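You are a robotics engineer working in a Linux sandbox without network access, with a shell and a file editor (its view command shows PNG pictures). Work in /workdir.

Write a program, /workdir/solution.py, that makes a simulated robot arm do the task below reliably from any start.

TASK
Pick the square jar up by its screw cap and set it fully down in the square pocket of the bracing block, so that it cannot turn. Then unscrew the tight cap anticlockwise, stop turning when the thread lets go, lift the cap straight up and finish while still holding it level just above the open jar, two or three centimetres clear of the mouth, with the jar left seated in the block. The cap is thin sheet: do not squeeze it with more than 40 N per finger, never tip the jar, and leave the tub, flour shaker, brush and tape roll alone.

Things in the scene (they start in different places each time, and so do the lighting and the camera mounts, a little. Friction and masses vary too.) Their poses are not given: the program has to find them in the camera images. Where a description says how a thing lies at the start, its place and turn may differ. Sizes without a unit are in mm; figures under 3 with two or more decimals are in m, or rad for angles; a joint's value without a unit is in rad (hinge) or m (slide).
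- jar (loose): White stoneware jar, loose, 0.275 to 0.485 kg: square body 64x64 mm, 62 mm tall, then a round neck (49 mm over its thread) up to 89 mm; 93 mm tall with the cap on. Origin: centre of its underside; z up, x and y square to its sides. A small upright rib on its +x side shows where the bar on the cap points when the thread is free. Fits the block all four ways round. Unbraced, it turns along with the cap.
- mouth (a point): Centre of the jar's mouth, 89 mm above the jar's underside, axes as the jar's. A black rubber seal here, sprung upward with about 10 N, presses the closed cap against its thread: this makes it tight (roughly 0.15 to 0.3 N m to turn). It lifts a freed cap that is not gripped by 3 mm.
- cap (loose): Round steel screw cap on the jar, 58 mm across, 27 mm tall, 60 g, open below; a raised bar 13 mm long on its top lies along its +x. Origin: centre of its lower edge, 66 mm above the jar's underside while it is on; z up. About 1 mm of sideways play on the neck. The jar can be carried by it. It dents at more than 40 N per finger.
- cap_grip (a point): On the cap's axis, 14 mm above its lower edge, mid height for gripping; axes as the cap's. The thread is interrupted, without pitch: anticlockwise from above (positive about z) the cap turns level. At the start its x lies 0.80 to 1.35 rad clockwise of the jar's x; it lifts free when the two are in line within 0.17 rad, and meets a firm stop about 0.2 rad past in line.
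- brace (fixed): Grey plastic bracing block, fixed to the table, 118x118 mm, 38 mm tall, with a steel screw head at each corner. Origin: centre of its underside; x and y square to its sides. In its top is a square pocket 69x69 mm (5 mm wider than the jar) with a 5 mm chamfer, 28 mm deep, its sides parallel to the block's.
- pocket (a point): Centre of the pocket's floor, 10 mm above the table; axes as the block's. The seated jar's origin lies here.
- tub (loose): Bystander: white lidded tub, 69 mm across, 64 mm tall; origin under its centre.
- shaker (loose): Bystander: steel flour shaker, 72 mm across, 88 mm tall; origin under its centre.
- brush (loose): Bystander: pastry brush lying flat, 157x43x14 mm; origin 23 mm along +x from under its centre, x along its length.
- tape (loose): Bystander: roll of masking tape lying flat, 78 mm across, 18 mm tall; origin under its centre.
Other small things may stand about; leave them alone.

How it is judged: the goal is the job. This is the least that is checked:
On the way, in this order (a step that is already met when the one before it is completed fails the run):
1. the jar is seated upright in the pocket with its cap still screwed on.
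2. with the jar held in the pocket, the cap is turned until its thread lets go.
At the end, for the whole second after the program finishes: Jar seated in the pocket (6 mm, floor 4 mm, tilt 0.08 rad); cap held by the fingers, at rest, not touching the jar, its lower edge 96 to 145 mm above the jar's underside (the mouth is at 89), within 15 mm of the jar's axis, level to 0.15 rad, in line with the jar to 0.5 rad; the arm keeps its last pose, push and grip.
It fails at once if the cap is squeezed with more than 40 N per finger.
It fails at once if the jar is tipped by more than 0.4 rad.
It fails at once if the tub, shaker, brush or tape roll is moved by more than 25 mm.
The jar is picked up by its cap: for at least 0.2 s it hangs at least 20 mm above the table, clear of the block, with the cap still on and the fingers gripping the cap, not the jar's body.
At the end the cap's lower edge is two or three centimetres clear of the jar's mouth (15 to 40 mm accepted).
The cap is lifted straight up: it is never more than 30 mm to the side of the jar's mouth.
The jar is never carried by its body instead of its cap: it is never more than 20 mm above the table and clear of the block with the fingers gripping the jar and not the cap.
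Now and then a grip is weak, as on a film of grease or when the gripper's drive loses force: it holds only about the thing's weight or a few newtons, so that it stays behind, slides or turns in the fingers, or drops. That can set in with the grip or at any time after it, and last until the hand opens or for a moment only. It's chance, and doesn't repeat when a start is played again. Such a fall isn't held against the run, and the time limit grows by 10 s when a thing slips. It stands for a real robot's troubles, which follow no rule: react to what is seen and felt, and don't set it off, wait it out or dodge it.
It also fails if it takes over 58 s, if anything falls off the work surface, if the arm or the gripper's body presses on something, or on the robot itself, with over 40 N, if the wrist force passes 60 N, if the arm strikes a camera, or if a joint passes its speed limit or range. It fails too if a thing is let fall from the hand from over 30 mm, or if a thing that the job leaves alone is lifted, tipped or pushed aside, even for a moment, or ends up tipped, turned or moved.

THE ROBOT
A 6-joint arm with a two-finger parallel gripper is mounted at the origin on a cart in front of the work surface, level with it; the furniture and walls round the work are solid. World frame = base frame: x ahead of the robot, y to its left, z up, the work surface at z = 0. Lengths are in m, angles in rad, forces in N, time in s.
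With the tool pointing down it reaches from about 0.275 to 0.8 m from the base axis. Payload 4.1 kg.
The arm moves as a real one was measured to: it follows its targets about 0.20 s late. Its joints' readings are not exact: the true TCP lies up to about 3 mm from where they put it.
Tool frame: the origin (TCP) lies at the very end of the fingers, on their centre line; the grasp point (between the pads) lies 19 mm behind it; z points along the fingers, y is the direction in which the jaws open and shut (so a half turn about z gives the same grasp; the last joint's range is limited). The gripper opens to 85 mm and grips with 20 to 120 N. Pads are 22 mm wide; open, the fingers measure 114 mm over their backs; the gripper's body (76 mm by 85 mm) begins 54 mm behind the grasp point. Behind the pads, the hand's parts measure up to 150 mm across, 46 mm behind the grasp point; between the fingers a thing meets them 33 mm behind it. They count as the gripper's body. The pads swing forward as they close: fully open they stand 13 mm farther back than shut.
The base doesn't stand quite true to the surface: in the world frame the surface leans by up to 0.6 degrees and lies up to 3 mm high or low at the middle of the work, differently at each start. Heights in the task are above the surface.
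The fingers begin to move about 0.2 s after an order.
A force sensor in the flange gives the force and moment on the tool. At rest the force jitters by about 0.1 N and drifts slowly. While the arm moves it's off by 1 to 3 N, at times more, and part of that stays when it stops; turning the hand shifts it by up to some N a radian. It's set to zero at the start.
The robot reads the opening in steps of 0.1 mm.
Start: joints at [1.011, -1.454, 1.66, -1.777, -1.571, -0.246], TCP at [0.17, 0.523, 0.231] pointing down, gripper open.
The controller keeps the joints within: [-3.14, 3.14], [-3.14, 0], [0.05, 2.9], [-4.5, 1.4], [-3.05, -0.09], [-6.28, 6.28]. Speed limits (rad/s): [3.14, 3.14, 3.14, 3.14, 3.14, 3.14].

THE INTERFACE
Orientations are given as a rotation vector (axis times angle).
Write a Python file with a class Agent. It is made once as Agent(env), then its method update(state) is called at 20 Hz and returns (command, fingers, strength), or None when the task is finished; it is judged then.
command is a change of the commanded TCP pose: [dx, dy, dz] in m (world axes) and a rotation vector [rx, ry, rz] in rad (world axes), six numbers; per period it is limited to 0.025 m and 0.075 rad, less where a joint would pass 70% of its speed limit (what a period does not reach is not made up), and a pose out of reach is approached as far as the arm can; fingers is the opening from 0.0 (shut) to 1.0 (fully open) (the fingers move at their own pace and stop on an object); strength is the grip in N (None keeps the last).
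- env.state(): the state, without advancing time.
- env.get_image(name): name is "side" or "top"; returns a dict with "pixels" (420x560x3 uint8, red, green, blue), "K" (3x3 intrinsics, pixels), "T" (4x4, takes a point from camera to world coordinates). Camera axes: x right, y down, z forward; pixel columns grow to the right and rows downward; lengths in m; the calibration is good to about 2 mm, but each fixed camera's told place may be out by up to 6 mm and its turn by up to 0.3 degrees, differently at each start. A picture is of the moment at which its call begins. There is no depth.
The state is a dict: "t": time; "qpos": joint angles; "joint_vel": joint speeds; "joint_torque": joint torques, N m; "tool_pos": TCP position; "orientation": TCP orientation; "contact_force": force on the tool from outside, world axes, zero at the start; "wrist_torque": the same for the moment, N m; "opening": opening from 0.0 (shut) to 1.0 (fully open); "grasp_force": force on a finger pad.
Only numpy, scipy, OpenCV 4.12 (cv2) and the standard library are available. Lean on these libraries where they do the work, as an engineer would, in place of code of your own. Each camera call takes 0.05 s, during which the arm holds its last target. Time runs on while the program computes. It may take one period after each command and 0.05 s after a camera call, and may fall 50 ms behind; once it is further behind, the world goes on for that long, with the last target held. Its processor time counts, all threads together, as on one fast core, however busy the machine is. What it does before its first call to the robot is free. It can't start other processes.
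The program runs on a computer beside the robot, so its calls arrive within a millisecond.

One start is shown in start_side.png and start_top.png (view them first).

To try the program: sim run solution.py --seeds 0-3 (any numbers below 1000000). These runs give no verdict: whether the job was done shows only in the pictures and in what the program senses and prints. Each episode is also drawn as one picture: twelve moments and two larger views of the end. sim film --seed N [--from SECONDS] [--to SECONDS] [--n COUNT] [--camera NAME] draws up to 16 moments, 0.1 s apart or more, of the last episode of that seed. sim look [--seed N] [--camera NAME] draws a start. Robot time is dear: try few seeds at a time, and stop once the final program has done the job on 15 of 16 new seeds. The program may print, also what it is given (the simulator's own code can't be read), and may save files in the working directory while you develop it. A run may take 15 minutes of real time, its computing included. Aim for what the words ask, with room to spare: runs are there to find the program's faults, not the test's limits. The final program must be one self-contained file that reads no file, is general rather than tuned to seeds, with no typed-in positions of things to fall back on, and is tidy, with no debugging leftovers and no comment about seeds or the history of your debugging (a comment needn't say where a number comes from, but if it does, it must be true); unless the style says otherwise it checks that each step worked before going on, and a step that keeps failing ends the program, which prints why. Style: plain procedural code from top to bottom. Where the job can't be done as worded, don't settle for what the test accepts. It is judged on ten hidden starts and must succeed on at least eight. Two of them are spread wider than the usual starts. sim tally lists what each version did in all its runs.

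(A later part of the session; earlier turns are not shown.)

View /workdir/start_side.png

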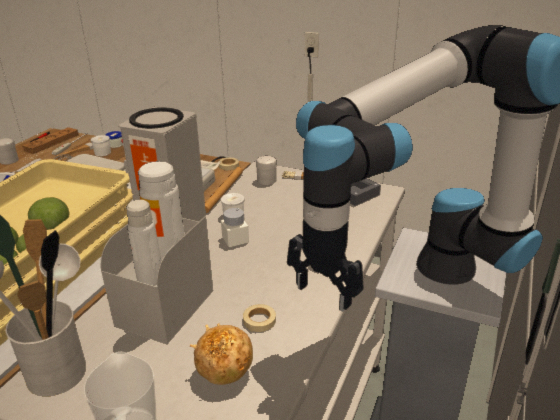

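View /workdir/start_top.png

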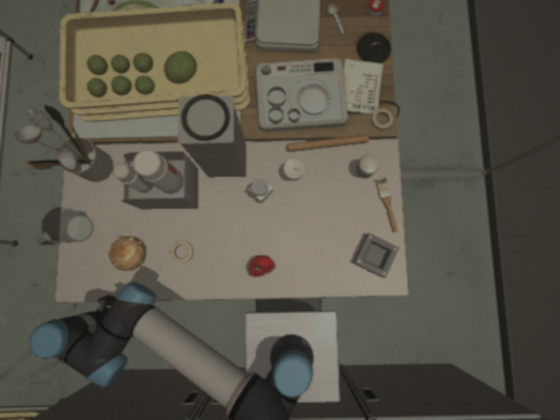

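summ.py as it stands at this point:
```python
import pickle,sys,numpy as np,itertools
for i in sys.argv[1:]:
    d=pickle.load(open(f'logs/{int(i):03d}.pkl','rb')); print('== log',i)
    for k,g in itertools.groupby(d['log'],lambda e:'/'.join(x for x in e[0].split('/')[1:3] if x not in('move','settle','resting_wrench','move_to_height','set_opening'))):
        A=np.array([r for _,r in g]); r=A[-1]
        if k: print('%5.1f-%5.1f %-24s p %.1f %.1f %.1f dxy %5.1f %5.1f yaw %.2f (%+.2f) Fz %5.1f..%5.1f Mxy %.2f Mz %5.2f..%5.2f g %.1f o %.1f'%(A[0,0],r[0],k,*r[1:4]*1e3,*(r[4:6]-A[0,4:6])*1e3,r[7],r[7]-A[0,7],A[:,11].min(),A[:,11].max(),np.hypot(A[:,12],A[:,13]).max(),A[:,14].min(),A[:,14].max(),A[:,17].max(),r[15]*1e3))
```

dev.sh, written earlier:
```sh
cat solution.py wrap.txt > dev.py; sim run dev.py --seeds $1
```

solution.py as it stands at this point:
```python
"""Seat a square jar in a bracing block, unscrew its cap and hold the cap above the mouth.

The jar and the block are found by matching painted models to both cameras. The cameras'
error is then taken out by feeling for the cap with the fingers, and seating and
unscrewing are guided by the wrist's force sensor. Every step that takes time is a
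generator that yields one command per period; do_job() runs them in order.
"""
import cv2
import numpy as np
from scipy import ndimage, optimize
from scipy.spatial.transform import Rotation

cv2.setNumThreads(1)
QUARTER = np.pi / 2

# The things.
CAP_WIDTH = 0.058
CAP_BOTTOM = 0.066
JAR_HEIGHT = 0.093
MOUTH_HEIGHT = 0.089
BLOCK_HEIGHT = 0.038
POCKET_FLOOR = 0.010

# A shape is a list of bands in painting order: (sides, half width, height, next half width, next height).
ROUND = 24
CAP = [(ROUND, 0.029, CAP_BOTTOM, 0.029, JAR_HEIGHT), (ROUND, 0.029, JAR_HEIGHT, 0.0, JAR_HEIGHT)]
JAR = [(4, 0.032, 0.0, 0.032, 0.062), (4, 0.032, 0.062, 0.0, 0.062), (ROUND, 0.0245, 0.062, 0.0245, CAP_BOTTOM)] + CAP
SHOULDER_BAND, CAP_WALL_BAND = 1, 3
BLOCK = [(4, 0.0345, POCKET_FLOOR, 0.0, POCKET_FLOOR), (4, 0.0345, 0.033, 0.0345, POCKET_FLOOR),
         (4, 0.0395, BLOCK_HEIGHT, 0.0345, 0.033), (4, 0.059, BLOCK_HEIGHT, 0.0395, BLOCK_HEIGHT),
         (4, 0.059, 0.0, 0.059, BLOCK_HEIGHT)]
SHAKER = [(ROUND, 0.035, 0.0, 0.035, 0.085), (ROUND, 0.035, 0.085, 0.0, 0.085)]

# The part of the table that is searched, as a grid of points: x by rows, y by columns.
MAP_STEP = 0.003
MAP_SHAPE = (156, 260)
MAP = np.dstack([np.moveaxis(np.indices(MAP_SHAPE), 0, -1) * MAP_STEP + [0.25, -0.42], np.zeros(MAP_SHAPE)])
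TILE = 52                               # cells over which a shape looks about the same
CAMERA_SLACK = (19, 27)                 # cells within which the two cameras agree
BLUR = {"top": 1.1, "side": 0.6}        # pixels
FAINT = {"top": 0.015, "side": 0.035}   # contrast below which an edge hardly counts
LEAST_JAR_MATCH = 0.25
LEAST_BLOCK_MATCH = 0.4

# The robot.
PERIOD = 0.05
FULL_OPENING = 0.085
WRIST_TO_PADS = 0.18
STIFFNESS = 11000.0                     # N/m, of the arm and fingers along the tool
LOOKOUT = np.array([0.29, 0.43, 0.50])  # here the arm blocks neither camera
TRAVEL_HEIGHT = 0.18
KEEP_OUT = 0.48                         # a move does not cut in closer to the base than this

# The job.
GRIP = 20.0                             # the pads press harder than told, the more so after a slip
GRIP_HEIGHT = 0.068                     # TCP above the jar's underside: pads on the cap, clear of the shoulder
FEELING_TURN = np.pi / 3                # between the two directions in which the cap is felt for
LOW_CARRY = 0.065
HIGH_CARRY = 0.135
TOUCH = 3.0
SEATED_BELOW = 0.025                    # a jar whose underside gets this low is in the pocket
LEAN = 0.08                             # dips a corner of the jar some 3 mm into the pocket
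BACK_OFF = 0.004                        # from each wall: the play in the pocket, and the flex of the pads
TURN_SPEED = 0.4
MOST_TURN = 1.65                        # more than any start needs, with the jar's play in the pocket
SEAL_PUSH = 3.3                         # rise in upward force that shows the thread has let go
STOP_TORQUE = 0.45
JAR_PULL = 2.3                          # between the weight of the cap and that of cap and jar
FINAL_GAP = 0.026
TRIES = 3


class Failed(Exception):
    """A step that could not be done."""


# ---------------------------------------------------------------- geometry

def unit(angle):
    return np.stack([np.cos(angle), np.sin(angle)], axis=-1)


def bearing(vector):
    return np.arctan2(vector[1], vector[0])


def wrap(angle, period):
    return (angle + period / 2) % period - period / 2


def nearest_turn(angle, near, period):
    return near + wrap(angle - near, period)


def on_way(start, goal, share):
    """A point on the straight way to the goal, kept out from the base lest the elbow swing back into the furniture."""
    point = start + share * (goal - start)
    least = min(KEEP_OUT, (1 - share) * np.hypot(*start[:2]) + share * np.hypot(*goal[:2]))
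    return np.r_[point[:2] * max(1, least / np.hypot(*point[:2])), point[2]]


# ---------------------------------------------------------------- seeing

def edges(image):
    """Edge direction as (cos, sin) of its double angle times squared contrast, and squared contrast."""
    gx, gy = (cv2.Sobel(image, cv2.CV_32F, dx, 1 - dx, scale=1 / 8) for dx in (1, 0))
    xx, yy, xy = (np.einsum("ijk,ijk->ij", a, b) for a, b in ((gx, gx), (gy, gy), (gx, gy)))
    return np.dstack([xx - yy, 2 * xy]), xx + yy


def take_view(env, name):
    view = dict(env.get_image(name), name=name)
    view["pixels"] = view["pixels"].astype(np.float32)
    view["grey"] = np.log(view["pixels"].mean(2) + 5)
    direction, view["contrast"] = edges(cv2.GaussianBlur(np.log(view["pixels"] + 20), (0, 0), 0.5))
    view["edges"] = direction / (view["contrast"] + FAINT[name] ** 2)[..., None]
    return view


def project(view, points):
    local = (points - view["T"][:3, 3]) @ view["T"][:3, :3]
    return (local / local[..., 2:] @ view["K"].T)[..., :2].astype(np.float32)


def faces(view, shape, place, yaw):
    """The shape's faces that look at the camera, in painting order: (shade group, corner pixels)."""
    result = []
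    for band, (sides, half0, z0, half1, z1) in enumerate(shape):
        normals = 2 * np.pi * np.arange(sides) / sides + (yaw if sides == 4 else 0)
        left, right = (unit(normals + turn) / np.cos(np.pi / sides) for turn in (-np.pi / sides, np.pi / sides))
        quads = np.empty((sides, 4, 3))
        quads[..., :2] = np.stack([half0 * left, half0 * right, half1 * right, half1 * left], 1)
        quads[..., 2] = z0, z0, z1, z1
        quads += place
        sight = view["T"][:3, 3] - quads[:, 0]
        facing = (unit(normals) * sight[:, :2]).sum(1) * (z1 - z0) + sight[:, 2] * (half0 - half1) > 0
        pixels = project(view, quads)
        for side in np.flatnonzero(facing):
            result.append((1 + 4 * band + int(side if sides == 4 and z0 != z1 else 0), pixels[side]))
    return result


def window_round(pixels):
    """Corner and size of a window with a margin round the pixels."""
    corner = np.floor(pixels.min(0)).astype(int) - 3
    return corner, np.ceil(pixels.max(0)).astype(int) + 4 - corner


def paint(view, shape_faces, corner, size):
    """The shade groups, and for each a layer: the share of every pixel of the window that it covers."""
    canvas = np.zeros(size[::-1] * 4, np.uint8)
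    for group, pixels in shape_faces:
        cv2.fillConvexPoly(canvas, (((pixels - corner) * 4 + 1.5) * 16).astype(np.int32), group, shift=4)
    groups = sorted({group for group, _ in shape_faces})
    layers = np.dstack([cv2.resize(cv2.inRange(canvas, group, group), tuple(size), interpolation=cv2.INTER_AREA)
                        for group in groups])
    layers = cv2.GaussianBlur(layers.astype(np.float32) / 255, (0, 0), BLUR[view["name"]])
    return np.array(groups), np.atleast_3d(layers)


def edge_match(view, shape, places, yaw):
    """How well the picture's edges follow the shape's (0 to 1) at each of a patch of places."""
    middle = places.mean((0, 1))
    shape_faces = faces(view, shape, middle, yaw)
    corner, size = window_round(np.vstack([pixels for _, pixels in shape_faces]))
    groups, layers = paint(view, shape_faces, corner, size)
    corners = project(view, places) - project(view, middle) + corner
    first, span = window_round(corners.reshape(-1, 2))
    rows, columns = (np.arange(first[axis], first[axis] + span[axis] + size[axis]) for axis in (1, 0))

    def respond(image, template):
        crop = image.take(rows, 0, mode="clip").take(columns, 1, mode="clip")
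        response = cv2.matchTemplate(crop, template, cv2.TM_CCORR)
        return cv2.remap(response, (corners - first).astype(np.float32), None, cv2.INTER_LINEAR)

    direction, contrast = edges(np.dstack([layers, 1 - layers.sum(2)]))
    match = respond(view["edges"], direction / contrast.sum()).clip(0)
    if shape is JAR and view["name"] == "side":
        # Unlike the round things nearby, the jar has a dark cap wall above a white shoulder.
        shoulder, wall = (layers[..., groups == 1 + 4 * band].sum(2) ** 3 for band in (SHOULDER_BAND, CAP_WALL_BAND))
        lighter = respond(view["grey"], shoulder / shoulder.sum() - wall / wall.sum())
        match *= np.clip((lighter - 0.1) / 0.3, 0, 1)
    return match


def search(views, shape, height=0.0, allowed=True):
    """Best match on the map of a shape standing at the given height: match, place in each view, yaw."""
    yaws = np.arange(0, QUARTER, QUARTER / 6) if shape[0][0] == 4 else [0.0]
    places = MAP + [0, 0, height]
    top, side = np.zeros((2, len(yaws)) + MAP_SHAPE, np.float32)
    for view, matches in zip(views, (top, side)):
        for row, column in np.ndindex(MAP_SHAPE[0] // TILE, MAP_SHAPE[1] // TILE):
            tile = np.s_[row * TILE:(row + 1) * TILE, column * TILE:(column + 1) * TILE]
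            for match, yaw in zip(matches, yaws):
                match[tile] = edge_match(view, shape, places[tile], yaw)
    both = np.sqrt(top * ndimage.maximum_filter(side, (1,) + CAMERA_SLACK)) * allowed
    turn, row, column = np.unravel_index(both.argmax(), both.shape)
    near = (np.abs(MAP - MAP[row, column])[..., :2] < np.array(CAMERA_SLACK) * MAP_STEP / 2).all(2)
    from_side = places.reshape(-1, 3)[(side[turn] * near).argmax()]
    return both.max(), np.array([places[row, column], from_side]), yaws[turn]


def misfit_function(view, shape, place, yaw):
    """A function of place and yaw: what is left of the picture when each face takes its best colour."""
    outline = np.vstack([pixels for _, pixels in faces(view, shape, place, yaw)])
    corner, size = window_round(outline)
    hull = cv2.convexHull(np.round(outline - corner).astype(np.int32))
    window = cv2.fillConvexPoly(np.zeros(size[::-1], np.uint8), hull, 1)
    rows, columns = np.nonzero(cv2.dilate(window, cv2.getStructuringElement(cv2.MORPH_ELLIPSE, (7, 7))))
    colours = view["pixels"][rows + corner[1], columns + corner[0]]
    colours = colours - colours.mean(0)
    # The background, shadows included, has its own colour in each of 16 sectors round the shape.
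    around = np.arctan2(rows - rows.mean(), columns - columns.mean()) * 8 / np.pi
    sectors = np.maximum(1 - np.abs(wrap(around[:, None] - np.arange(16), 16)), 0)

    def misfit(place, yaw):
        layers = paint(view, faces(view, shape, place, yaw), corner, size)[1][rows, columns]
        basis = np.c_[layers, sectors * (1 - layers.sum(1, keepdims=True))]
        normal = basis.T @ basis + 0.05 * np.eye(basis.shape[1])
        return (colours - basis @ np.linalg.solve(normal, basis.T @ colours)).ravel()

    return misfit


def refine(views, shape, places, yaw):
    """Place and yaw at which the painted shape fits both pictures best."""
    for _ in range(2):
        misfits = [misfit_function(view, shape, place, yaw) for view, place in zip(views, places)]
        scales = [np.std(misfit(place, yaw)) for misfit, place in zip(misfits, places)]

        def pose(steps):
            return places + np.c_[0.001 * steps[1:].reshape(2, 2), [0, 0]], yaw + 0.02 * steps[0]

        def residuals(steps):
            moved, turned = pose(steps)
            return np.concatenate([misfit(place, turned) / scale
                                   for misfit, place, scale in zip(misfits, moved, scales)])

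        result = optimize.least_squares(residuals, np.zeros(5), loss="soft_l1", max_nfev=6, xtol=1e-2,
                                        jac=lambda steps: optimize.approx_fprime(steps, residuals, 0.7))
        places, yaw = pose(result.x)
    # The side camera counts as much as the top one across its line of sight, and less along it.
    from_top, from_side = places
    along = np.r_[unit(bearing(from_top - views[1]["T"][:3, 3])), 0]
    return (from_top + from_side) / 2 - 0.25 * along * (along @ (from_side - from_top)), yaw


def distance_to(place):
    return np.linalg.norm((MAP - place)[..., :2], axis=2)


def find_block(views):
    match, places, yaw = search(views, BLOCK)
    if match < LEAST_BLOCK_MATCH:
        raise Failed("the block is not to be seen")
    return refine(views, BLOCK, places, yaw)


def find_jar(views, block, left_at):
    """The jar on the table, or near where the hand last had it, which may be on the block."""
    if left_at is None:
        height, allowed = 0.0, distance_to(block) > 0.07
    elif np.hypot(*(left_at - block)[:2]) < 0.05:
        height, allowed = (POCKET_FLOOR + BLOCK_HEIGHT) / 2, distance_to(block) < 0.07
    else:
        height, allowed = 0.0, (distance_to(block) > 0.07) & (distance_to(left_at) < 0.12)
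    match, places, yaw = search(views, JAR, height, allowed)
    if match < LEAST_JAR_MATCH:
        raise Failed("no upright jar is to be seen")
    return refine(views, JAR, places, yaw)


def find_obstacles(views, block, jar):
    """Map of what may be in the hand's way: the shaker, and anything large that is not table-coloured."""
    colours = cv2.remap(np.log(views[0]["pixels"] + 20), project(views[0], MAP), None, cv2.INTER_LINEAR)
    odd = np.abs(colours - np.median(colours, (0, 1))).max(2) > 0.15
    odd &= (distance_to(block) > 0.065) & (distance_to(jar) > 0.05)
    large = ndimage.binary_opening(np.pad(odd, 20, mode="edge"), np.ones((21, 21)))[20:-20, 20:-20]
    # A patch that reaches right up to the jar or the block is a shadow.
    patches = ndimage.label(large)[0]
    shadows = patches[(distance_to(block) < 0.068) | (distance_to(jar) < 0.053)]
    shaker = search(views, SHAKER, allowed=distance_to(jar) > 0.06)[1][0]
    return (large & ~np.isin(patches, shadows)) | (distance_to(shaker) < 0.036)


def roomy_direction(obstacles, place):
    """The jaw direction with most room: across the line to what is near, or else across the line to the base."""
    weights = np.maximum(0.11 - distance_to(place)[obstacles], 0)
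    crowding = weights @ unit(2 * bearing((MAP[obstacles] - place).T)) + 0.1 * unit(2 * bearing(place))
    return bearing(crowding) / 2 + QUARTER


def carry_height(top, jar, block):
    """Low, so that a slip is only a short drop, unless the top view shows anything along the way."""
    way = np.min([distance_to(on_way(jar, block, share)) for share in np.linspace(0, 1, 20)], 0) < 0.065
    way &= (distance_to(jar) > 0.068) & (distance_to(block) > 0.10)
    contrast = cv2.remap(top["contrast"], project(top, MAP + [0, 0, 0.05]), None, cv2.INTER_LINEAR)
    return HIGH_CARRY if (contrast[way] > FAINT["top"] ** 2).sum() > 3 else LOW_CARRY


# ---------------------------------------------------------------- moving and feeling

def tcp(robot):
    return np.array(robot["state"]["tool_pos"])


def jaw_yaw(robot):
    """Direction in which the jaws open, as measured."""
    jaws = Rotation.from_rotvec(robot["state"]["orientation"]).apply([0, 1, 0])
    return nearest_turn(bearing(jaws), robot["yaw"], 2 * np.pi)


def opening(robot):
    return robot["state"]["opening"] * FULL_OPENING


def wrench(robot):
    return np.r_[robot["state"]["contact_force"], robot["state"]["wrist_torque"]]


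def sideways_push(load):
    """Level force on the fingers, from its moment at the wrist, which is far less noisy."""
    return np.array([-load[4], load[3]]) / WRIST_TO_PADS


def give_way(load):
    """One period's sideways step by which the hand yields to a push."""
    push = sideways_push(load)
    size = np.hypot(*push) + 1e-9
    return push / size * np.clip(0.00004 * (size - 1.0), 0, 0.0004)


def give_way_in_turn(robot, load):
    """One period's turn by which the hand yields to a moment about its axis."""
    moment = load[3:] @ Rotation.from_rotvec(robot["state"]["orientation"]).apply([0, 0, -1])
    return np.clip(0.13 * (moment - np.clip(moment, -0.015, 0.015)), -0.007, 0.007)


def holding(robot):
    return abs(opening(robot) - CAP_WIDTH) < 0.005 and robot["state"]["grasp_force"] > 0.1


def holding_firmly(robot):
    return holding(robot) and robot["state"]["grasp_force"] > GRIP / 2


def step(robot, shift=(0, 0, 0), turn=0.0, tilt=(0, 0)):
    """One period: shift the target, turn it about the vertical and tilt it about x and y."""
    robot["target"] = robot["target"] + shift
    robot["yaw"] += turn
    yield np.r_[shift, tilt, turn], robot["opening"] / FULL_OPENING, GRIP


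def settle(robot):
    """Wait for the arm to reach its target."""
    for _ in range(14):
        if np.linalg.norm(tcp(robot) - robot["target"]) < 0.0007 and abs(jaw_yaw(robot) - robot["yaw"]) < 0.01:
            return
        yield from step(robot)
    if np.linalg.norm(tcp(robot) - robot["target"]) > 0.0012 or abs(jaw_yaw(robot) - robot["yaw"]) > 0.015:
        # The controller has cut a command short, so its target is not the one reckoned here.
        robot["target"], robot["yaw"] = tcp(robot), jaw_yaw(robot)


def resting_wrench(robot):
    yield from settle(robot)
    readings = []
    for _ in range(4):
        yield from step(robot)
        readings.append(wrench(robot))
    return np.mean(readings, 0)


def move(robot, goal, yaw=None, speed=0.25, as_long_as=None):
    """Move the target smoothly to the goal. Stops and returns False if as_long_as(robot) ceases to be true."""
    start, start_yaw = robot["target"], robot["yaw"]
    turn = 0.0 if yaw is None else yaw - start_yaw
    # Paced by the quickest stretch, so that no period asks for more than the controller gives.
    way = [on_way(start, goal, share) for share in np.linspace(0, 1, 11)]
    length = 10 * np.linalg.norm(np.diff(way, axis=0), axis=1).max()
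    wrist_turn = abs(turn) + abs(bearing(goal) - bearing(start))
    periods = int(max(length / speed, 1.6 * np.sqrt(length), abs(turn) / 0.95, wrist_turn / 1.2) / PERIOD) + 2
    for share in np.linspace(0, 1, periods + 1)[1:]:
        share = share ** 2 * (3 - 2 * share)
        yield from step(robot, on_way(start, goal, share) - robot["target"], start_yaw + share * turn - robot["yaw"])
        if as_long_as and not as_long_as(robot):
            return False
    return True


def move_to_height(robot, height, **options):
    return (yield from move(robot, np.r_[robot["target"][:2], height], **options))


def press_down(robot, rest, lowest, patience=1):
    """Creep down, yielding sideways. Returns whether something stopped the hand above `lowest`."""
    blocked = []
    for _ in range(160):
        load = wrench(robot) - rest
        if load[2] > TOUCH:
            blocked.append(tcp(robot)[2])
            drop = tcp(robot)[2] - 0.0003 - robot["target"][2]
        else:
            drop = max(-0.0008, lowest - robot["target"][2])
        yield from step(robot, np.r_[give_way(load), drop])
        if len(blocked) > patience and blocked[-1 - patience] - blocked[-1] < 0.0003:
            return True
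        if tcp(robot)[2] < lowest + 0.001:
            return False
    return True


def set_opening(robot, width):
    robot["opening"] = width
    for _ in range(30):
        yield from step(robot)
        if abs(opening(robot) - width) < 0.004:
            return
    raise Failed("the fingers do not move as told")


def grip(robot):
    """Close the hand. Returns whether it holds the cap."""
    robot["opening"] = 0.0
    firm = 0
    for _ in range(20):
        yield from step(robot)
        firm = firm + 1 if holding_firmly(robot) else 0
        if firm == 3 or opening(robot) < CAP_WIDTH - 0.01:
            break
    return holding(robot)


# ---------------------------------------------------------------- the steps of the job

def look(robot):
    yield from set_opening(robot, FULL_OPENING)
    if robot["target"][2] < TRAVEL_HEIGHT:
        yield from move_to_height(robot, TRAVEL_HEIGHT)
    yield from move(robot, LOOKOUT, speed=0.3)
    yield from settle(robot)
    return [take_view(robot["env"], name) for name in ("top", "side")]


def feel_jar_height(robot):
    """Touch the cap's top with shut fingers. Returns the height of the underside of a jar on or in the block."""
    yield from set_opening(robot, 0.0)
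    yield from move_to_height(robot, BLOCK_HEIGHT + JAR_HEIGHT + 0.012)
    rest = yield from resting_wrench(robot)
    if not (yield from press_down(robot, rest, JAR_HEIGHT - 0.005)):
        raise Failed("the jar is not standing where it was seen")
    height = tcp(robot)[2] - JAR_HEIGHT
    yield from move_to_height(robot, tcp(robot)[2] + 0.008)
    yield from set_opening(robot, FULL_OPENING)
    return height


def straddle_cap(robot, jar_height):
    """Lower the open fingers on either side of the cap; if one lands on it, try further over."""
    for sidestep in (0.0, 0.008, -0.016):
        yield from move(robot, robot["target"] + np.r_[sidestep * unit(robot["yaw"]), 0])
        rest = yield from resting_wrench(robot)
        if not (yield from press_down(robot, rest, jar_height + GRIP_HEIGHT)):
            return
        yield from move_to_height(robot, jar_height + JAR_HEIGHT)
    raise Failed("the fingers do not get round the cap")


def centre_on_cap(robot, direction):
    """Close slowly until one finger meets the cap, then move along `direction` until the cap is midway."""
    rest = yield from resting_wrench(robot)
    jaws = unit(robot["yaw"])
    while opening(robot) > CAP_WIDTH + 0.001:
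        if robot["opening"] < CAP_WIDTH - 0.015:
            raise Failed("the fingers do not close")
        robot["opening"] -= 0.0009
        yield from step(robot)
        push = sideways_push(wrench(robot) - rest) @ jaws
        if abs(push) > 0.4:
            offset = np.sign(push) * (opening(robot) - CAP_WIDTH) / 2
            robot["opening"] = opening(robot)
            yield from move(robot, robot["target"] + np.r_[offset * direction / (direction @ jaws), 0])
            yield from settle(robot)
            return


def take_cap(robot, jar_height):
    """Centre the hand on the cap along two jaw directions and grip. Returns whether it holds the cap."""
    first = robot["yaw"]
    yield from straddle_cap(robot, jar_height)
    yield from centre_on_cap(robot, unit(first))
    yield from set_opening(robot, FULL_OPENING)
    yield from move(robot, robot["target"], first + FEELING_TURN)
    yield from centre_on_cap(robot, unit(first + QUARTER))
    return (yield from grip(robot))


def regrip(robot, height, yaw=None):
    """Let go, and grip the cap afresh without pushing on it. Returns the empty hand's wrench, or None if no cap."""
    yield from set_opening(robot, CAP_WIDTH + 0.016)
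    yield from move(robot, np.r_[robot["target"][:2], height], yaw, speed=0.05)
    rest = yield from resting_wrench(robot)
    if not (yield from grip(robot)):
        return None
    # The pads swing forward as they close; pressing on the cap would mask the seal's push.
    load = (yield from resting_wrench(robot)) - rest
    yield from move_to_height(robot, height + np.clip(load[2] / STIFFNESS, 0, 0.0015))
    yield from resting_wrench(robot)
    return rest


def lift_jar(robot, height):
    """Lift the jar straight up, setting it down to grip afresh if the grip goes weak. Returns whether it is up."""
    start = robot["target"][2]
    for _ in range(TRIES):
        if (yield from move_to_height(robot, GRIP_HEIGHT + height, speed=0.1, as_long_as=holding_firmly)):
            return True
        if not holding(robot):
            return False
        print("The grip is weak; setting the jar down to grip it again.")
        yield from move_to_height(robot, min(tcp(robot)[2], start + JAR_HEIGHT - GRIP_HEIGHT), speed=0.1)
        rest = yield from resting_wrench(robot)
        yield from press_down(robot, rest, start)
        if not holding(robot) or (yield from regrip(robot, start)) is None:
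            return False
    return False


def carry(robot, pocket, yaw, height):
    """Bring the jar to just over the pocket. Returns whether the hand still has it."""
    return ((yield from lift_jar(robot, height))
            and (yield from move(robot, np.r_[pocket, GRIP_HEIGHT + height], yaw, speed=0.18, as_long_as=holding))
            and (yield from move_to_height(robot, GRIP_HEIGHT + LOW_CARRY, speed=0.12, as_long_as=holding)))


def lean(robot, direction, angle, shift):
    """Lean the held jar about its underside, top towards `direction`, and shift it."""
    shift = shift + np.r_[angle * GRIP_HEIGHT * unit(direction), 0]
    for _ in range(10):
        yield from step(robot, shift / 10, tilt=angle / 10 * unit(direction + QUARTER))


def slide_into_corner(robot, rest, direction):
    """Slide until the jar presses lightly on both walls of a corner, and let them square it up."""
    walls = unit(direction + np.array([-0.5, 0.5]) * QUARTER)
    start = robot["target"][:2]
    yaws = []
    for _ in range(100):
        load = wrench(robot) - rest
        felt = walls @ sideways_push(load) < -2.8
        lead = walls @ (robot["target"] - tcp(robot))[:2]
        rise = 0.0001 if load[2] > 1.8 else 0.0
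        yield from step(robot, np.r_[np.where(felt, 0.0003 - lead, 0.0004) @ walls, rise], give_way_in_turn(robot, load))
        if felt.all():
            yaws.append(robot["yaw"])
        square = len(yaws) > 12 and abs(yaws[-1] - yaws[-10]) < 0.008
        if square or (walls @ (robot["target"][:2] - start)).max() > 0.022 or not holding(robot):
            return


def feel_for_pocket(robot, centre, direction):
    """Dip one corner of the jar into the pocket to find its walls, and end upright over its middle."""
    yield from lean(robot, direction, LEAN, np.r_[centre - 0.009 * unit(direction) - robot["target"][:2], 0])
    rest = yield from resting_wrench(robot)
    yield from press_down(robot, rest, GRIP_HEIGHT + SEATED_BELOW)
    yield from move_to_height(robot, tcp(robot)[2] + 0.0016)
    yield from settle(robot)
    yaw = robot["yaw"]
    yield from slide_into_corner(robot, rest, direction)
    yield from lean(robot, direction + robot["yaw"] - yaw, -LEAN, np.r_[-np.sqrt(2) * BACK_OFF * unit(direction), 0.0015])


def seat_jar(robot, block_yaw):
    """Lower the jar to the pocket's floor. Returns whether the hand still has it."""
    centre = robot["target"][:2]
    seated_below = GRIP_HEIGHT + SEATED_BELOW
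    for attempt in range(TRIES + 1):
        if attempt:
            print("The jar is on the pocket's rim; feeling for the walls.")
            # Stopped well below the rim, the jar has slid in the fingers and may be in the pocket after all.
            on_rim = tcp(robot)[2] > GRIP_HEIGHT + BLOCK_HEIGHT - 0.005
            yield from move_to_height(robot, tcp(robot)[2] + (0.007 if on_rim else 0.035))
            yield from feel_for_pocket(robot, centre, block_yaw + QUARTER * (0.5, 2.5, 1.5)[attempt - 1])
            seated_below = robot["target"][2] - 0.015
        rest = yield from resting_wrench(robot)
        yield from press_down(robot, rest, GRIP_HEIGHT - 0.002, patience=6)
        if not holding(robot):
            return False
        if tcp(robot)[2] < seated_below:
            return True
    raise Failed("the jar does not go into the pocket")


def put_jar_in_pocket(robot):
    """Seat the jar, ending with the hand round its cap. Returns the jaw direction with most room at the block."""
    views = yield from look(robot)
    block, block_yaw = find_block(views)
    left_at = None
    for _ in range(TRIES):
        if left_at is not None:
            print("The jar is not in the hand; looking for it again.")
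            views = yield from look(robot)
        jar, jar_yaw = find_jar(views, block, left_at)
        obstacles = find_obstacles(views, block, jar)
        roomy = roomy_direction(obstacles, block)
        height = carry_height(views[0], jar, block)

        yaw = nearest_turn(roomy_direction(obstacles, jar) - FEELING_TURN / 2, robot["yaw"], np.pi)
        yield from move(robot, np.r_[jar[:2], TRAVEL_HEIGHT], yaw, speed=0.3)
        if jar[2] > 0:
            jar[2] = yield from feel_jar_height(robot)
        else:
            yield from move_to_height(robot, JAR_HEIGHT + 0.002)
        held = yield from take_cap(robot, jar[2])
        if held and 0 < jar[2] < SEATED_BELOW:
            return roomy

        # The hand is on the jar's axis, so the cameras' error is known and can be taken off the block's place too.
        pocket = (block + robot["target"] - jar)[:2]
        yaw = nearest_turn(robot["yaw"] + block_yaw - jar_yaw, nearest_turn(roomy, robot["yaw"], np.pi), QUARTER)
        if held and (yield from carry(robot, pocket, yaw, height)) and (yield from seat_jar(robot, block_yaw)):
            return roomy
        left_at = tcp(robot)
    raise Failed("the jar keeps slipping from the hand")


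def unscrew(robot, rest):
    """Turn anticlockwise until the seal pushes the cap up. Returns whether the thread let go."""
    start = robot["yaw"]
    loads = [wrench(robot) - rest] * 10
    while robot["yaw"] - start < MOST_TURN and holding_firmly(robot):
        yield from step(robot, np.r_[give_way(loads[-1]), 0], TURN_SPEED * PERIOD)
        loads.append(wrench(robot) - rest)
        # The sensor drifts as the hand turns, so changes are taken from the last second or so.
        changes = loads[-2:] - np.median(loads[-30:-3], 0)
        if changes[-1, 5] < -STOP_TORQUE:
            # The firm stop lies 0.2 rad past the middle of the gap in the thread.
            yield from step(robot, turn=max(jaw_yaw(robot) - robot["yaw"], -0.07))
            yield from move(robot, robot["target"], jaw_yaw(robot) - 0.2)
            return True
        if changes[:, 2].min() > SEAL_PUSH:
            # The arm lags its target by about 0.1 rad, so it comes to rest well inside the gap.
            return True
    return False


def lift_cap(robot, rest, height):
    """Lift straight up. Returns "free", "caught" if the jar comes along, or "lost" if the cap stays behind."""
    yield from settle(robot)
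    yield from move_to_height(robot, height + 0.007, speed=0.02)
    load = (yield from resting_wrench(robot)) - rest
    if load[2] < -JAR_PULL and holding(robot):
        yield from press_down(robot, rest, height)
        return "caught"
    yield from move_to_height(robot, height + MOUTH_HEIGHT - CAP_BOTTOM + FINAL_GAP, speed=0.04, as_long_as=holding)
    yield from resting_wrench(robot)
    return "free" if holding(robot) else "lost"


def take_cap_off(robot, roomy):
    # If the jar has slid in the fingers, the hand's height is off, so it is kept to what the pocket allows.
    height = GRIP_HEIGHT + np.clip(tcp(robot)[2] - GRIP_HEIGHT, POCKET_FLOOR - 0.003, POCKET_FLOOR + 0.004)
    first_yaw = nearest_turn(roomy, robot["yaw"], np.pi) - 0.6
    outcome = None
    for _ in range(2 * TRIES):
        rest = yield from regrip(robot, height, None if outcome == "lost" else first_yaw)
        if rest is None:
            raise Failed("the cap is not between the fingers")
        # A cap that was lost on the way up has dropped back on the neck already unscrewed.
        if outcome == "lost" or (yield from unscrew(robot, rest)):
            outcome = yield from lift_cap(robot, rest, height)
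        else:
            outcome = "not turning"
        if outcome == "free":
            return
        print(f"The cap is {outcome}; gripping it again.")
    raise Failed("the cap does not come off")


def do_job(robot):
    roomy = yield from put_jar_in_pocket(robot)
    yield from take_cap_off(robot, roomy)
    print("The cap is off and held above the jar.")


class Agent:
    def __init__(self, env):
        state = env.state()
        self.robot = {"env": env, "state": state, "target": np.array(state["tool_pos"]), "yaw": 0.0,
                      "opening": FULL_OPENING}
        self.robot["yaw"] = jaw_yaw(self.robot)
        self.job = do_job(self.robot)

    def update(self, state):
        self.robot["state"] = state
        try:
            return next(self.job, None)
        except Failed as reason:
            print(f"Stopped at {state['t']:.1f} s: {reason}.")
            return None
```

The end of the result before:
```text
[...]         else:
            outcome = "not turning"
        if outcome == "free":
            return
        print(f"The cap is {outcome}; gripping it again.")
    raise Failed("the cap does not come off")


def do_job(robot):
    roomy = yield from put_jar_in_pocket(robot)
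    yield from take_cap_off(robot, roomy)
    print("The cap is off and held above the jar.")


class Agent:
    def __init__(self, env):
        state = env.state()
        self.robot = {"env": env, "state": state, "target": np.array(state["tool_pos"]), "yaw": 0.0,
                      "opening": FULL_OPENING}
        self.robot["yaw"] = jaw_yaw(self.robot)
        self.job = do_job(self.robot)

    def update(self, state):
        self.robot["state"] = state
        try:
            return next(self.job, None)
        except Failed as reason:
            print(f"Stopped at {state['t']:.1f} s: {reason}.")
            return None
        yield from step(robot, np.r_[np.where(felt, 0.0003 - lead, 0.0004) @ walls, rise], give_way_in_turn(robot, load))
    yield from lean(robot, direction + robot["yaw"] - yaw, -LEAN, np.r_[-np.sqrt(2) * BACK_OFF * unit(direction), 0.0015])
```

```bash
cd /workdir; python3 - <<'E'
s=open('solution.py').read()
def rep(a,b):
    global s
    assert a in s, a
    s=s.replace(a,b)
rep('''        rise = 0.0001 if load[2] > 1.8 else 0.0
        yield from step(robot, np.r_[np.where(felt, 0.0003 - lead, 0.0004) @ walls, rise], give_way_in_turn(robot, load))
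''','''        advance = np.where(felt, 0.0003 - lead, 0.0004) @ walls
        off_rim = 0.0001 if load[2] > 1.8 else 0.0
        yield from step(robot, np.r_[advance, off_rim], give_way_in_turn(robot, load))
''')
rep('''    yield from lean(robot, direction + robot["yaw"] - yaw, -LEAN, np.r_[-np.sqrt(2) * BACK_OFF * unit(direction), 0.0015])''',
'''    to_middle = np.r_[-np.sqrt(2) * BACK_OFF * unit(direction), 0.0015]
    yield from lean(robot, direction + robot["yaw"] - yaw, -LEAN, to_middle)''')
rep("SEATED_BELOW = 0.025","SEATED_BELOW = 0.020")
rep("TOUCH = 3.0\n","TOUCH = 3.0                             # upward force that counts as contact\n")
rep('''def take_cap_off(robot, roomy):
''','''def take_cap_off(robot, roomy):
    """Unscrew the cap and lift it, gripping afresh whenever that does not work."""
''')
rep('''def look(robot):
''','''def look(robot):
    """Move out of the cameras' way and take both views."""
''')
open('solution.py','w').write(s)
E
sim run solution.py --seeds 101-104
```

```text
seed 101: ran (36.59 s, 0.89 s of it while the program computed)
  peaks (forces smoothed over 0.04 s; joint_speed as a share of its limit): {'wrist_N': 8.54, 'joint_speed': 0.43}
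  printed:
    The cap is not turning; gripping it again.
    The cap is not turning; gripping it again.
    The cap is off and held above the jar.
seed 102: ran (37.18 s, 0.68 s of it while the program computed)
  peaks (forces smoothed over 0.04 s; joint_speed as a share of its limit): {'wrist_N': 9.51, 'joint_speed': 0.54}
  printed:
    The jar is on the pocket's rim; feeling for the walls.
    The cap is off and held above the jar.
seed 103: ran (33.78 s, 0.83 s of it while the program computed)
  peaks (forces smoothed over 0.04 s; joint_speed as a share of its limit): {'wrist_N': 9.35, 'joint_speed': 0.4}
  printed:
    The cap is not turning; gripping it again.
    The cap is off and held above the jar.
seed 104: ran (38.18 s, 0.93 s of it while the program computed)
  peaks (forces smoothed over 0.04 s; joint_speed as a share of its limit): {'wrist_N': 8.22, 'joint_speed': 0.41}
  printed:
    The jar is on the pocket's rim; feeling for the walls.
    The cap is off and held above the jar.
seed 101 drawn, picture: /workdir/pics/film_38_101.png
seed 102 drawn, picture: /workdir/pics/film_38_102.png
seed 103 drawn, picture: /workdir/pics/film_38_103.png
seed 104 drawn, picture: /workdir/pics/film_38_104.png
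4 run
```

```bash
cd /workdir; cat > ends.py <<'E'
import sys,glob,cv2,numpy as np,os
T=[]
for s in sys.argv[1:]:
    im=cv2.imread(max(glob.glob(f'pics/film_*_{s}.png'),key=os.path.getmtime))[675:,600:]
    t=cv2.resize(im[130:320,200:440],None,fx=2,fy=2,interpolation=cv2.INTER_CUBIC); cv2.putText(t,s,(5,20),0,.7,(0,0,255),2); T.append(t)
while len(T)%4: T.append(T[0]*0)
cv2.imwrite('v.png',np.vstack([np.hstack(T[i:i+4]) for i in range(0,len(T),4)]))
E
python3 ends.py 101 102 103 104
```

View /workdir/v.png

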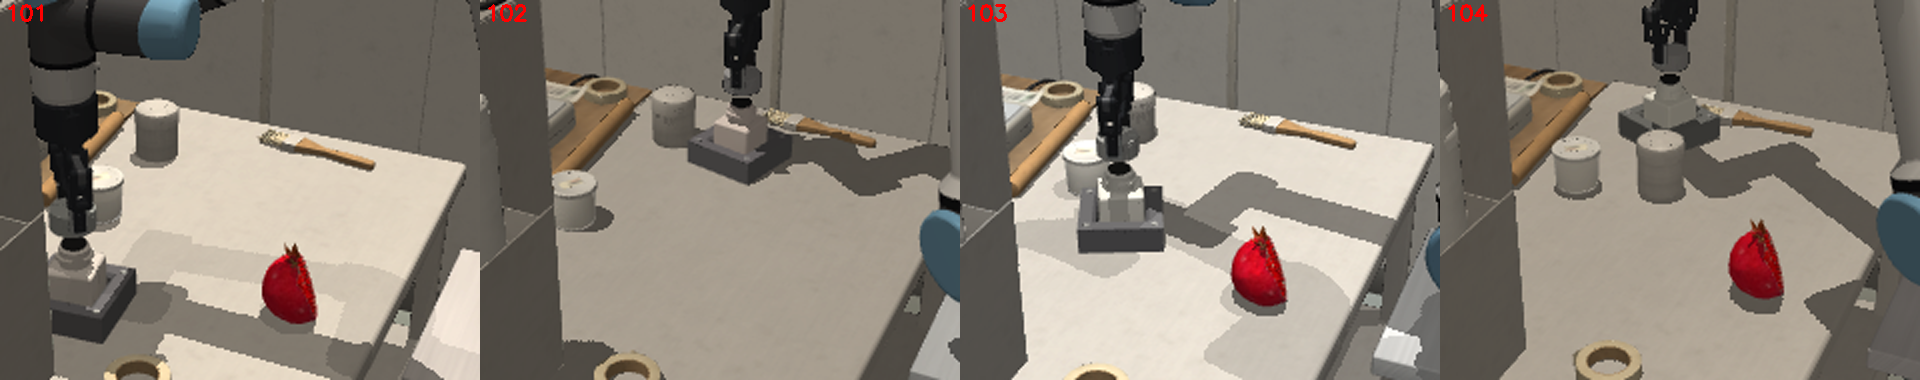

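```bash
cd /workdir; sim run solution.py --seeds 105-110 | grep -v -e drawn -e printed; python3 ends.py 105 106 107 108 109 110
```

View /workdir/v.png

```text
seed 105: ran (29.41 s, 0.66 s of it while the program computed)
  peaks (forces smoothed over 0.04 s; joint_speed as a share of its limit): {'wrist_N': 9.33, 'joint_speed': 0.4}
    The cap is off and held above the jar.
seed 106: ran (30.52 s, 0.68 s of it while the program computed)
  peaks (forces smoothed over 0.04 s; joint_speed as a share of its limit): {'wrist_N': 9.62, 'joint_speed': 0.4}
    The cap is off and held above the jar.
seed 107: ran (30.9 s, 0.6 s of it while the program computed)
  peaks (forces smoothed over 0.04 s; joint_speed as a share of its limit): {'wrist_N': 8.67, 'joint_speed': 0.56}
    The cap is off and held above the jar.
seed 108: ran (33.87 s, 0.67 s of it while the program computed)
  peaks (forces smoothed over 0.04 s; joint_speed as a share of its limit): {'wrist_N': 8.64, 'joint_speed': 0.53}
    The cap is not turning; gripping it again.
    The cap is off and held above the jar.
seed 109: ran (36.69 s, 0.79 s of it while the program computed)
  peaks (forces smoothed over 0.04 s; joint_speed as a share of its limit): {'wrist_N': 8.59, 'joint_speed': 0.43}
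    The jar is on the pocket's rim; feeling for the walls.
    The cap is off and held above the jar.
seed 110: ran (35.48 s, 0.58 s of it while the program computed)
  peaks (forces smoothed over 0.04 s; joint_speed as a share of its limit): {'wrist_N': 8.71, 'joint_speed': 0.42}
    The cap is not turning; gripping it again.
    The cap is off and held above the jar.
6 run
```

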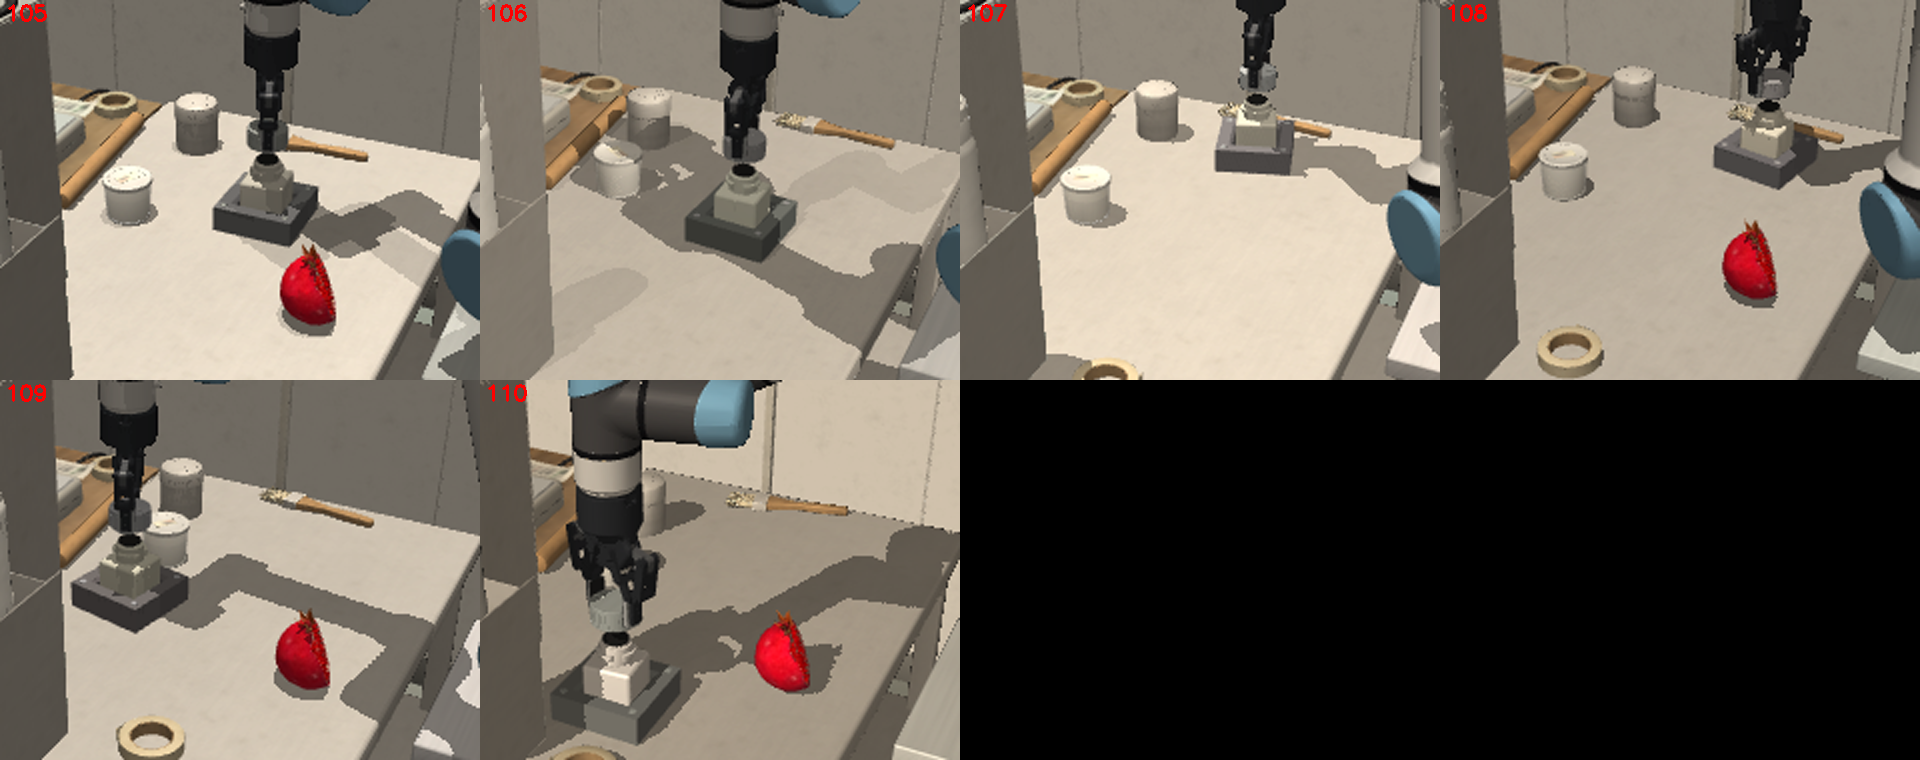

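```bash
cd /workdir; sim run solution.py --seeds 111-116 | grep -v -e drawn -e printed; python3 ends.py 111 112 113 114 115 116; for s in 101 110; do sh dev.sh $s | grep -v -e refine -e roomy -e drawn -e search; done; python3 summ.py 17 18 | grep -e log -e unscrew -e lift_cap -e carry
```

View /workdir/v.png

```text
seed 111: ran (37.33 s, 0.72 s of it while the program computed)
  peaks (forces smoothed over 0.04 s; joint_speed as a share of its limit): {'wrist_N': 9.87, 'joint_speed': 0.4}
    The jar is on the pocket's rim; feeling for the walls.
    The cap is off and held above the jar.
seed 112: ran (51.89 s, 0.89 s of it while the program computed)
  peaks (forces smoothed over 0.04 s; joint_speed as a share of its limit): {'wrist_N': 9.04, 'joint_speed': 0.55}
    The jar is on the pocket's rim; feeling for the walls.
    The jar is on the pocket's rim; feeling for the walls.
    The cap is not turning; gripping it again.
    The cap is not turning; gripping it again.
    The cap is off and held above the jar.
seed 113: ran (32.17 s, 0.88 s of it while the program computed)
  peaks (forces smoothed over 0.04 s; joint_speed as a share of its limit): {'wrist_N': 9.3, 'joint_speed': 0.4}
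    The cap is off and held above the jar.
seed 114: ran (34.03 s, 1.08 s of it while the program computed)
  peaks (forces smoothed over 0.04 s; joint_speed as a share of its limit): {'wrist_N': 9.55, 'joint_speed': 0.4}
    The cap is off and held above the jar.
seed 115: ran (34.29 s, 1.34 s of it while the program computed)
  peaks (forces smoothed over 0.04 s; joint_speed as a share of its limit): {'wrist_N': 11.66, 'joint_speed': 0.4}
    The grip is weak; setting the jar down to grip it again.
    The cap is off and held above the jar.
seed 116: ran (29.94 s, 1.19 s of it while the program computed)
  peaks (forces smoothed over 0.04 s; joint_speed as a share of its limit): {'wrist_N': 9.31, 'joint_speed': 0.4}
    The cap is off and held above the jar.
6 run
seed 101: ran (36.13 s, 1.58 s of it while the program computed)
  peaks (forces smoothed over 0.04 s; joint_speed as a share of its limit): {'wrist_N': 8.53, 'joint_speed': 0.43}
  printed:
    log 17
    carry_height 0.135
    The cap is not turning; gripping it again.
    The cap is off and held above the jar.
1 run
seed 110: ran (33.07 s, 0.78 s of it while the program computed)
  peaks (forces smoothed over 0.04 s; joint_speed as a share of its limit): {'wrist_N': 8.71, 'joint_speed': 0.42}
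  printed:
    log 18
    carry_height 0.135
    The cap is off and held above the jar.
1 run
== log 17
 15.2- 16.6 carry/lift_jar           p 484.3 -198.0 191.2 dxy   0.0   0.0 yaw 1.70 (+0.00) Fz  -6.3..  5.6 Mxy 0.30 Mz  0.44.. 0.49 g 22.5 o 57.1
 16.6- 19.6 carry                    p 566.9 205.3 154.6 dxy  82.5 402.8 yaw 1.95 (+0.25) Fz  -6.7.. -3.5 Mxy 0.33 Mz  0.44.. 0.54 g 22.5 o 57.1
 26.6- 27.3 unscrew/step             p 566.5 205.2 78.0 dxy   0.0   0.0 yaw 1.52 (+0.20) Fz  -0.0..  1.0 Mxy 0.31 Mz  0.33.. 0.45 g 23.7 o 57.4
 29.6- 32.0 unscrew/step             p 565.7 204.4 78.4 dxy  -1.2  -0.9 yaw 2.22 (+0.90) Fz  -0.8..  6.1 Mxy 0.64 Mz  0.31.. 0.46 g 24.7 o 57.0
 32.1- 34.7 lift_cap                 p 565.3 204.3 126.6 dxy   0.0   0.0 yaw 2.31 (+0.08) Fz  -1.9..  7.5 Mxy 0.58 Mz  0.45.. 0.55 g 24.8 o 57.0
== log 18
 14.2- 15.6 carry/lift_jar           p 473.4 -199.5 191.2 dxy   0.0   0.0 yaw 1.68 (+0.00) Fz  -6.5..  3.5 Mxy 0.71 Mz -0.14..-0.10 g 22.6 o 57.1
 15.7- 18.8 carry                    p 480.0 236.0 154.7 dxy   6.5 435.0 yaw 2.34 (+0.66) Fz  -7.0.. -2.4 Mxy 0.55 Mz -0.25..-0.12 g 22.6 o 57.1
 25.9- 29.0 unscrew/step             p 479.9 235.9 80.0 dxy   0.2  -0.2 yaw 2.73 (+1.16) Fz  -0.5..  5.9 Mxy 0.66 Mz -0.37..-0.08 g 24.6 o 57.0
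 29.1- 31.6 lift_cap                 p 479.8 235.8 128.3 dxy   0.0   0.0 yaw 2.83 (+0.08) Fz  -1.8..  8.4 Mxy 0.53 Mz -0.39..-0.29 g 24.8 o 57.0
```

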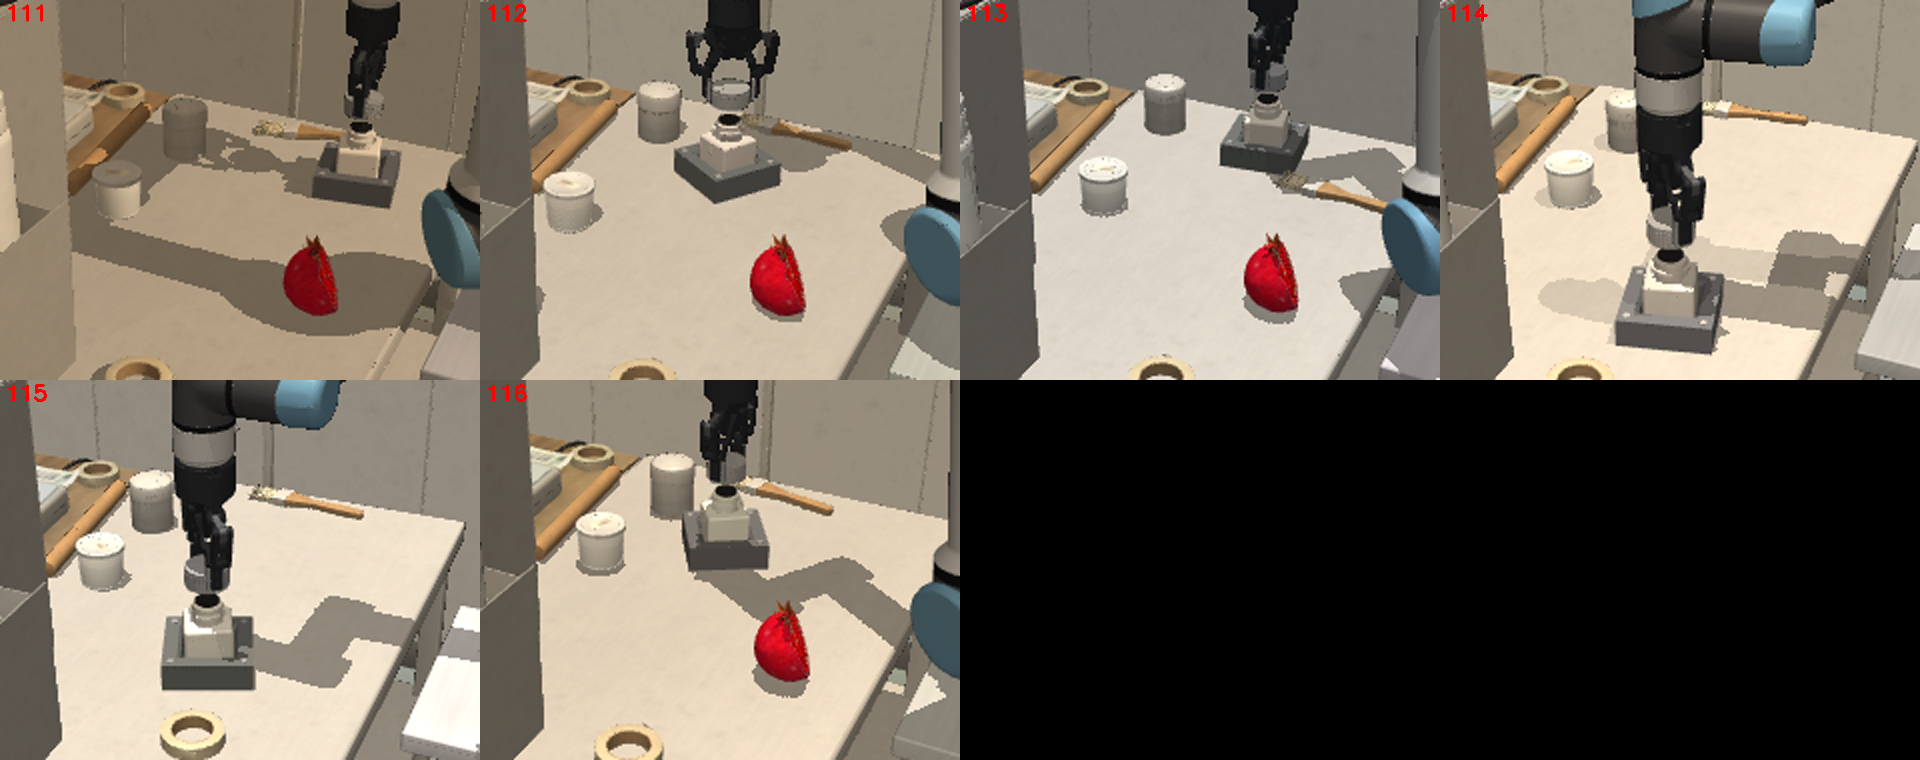

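```bash
cd /workdir; python3 - <<'E'
import pickle
print(' '.join('%.2f:%.0f'%(r[0],r[17]) for n,r in pickle.load(open('logs/017.pkl','rb'))['log'] if 26<r[0]<27.7))
E
sim tally | tail -25; awk 'length>120' solution.py; grep -n -i -e seed -e 'open(' -e pickle solution.py; mkdir -p dev && mv data logs looks *.txt *.pk dev.sh v.png v2.png an.py collect.py dev.py ends.py g.py kin.py ob.py pl.py show.py summ.py tv*.py vis*.py dev/; rm -rf __pycache__; ls
```

```text
26.03:24 26.08:24 26.13:24 26.18:24 26.23:24 26.28:24 26.33:24 26.38:24 26.43:24 26.48:24 26.53:24 26.58:24 26.63:24 26.68:17 26.73:15 26.78:15 26.83:15 26.88:15 26.93:15 26.98:15 27.03:15 27.08:15 27.13:15 27.18:14 27.23:13 27.28:12 27.33:10 27.38:10 27.43:14 27.48:15 27.53:15 27.58:15 27.63:0 27.68:0
versions 1-7: 21 runs
version 8, dev.py: 1 runs, on seeds 2; peak wrist force 10 N, highest fall 1 mm, largest shift of a thing to be left alone 0 mm
version 9, dev.py: 1 runs, on seeds 2; peak wrist force 9 N, highest fall 1 mm, largest shift of a thing to be left alone 0 mm
version 10, dev.py: 1 runs, on seeds 2; peak wrist force 7 N, highest fall 1 mm, largest shift of a thing to be left alone 0 mm
version 11, dev.py: 1 runs, on seeds 2; peak wrist force 7 N, highest fall 1 mm, largest shift of a thing to be left alone 0 mm
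version 12, dev.py: 4 runs, on seeds 6,9,11,20; peak wrist force 10 N, highest fall 1 mm, largest shift of a thing to be left alone 0 mm
version 13, dev.py: 1 runs, on seeds 15; peak wrist force 60 N, highest fall 5 mm, largest shift of a thing to be left alone 0 mm
version 14, dev.py: 1 runs, on seeds 3; peak wrist force 2 N, highest fall 0 mm, largest shift of a thing to be left alone 0 mm
version 15, dev.py: 1 runs, on seeds 15; peak wrist force 9 N, highest fall 5 mm, largest shift of a thing to be left alone 0 mm
version 16, dev.py: 1 runs, on seeds 3; peak wrist force 10 N, highest fall 8 mm, largest shift of a thing to be left alone 0 mm
version 17, dev.py: 1 runs, on seeds 16; peak wrist force 9 N, highest fall 1 mm, largest shift of a thing to be left alone 0 mm
version 18, solution.py as it stands: 16 runs, on seeds 101-116; peak wrist force 12 N, highest fall 1 mm, largest shift of a thing to be left alone 0 mm
version 19, dev.py: 2 runs, on seeds 101,110; peak wrist force 9 N, highest fall 1 mm, largest shift of a thing to be left alone 0 mm
dev
pics
solution.py
start_side.png
start_top.png
```

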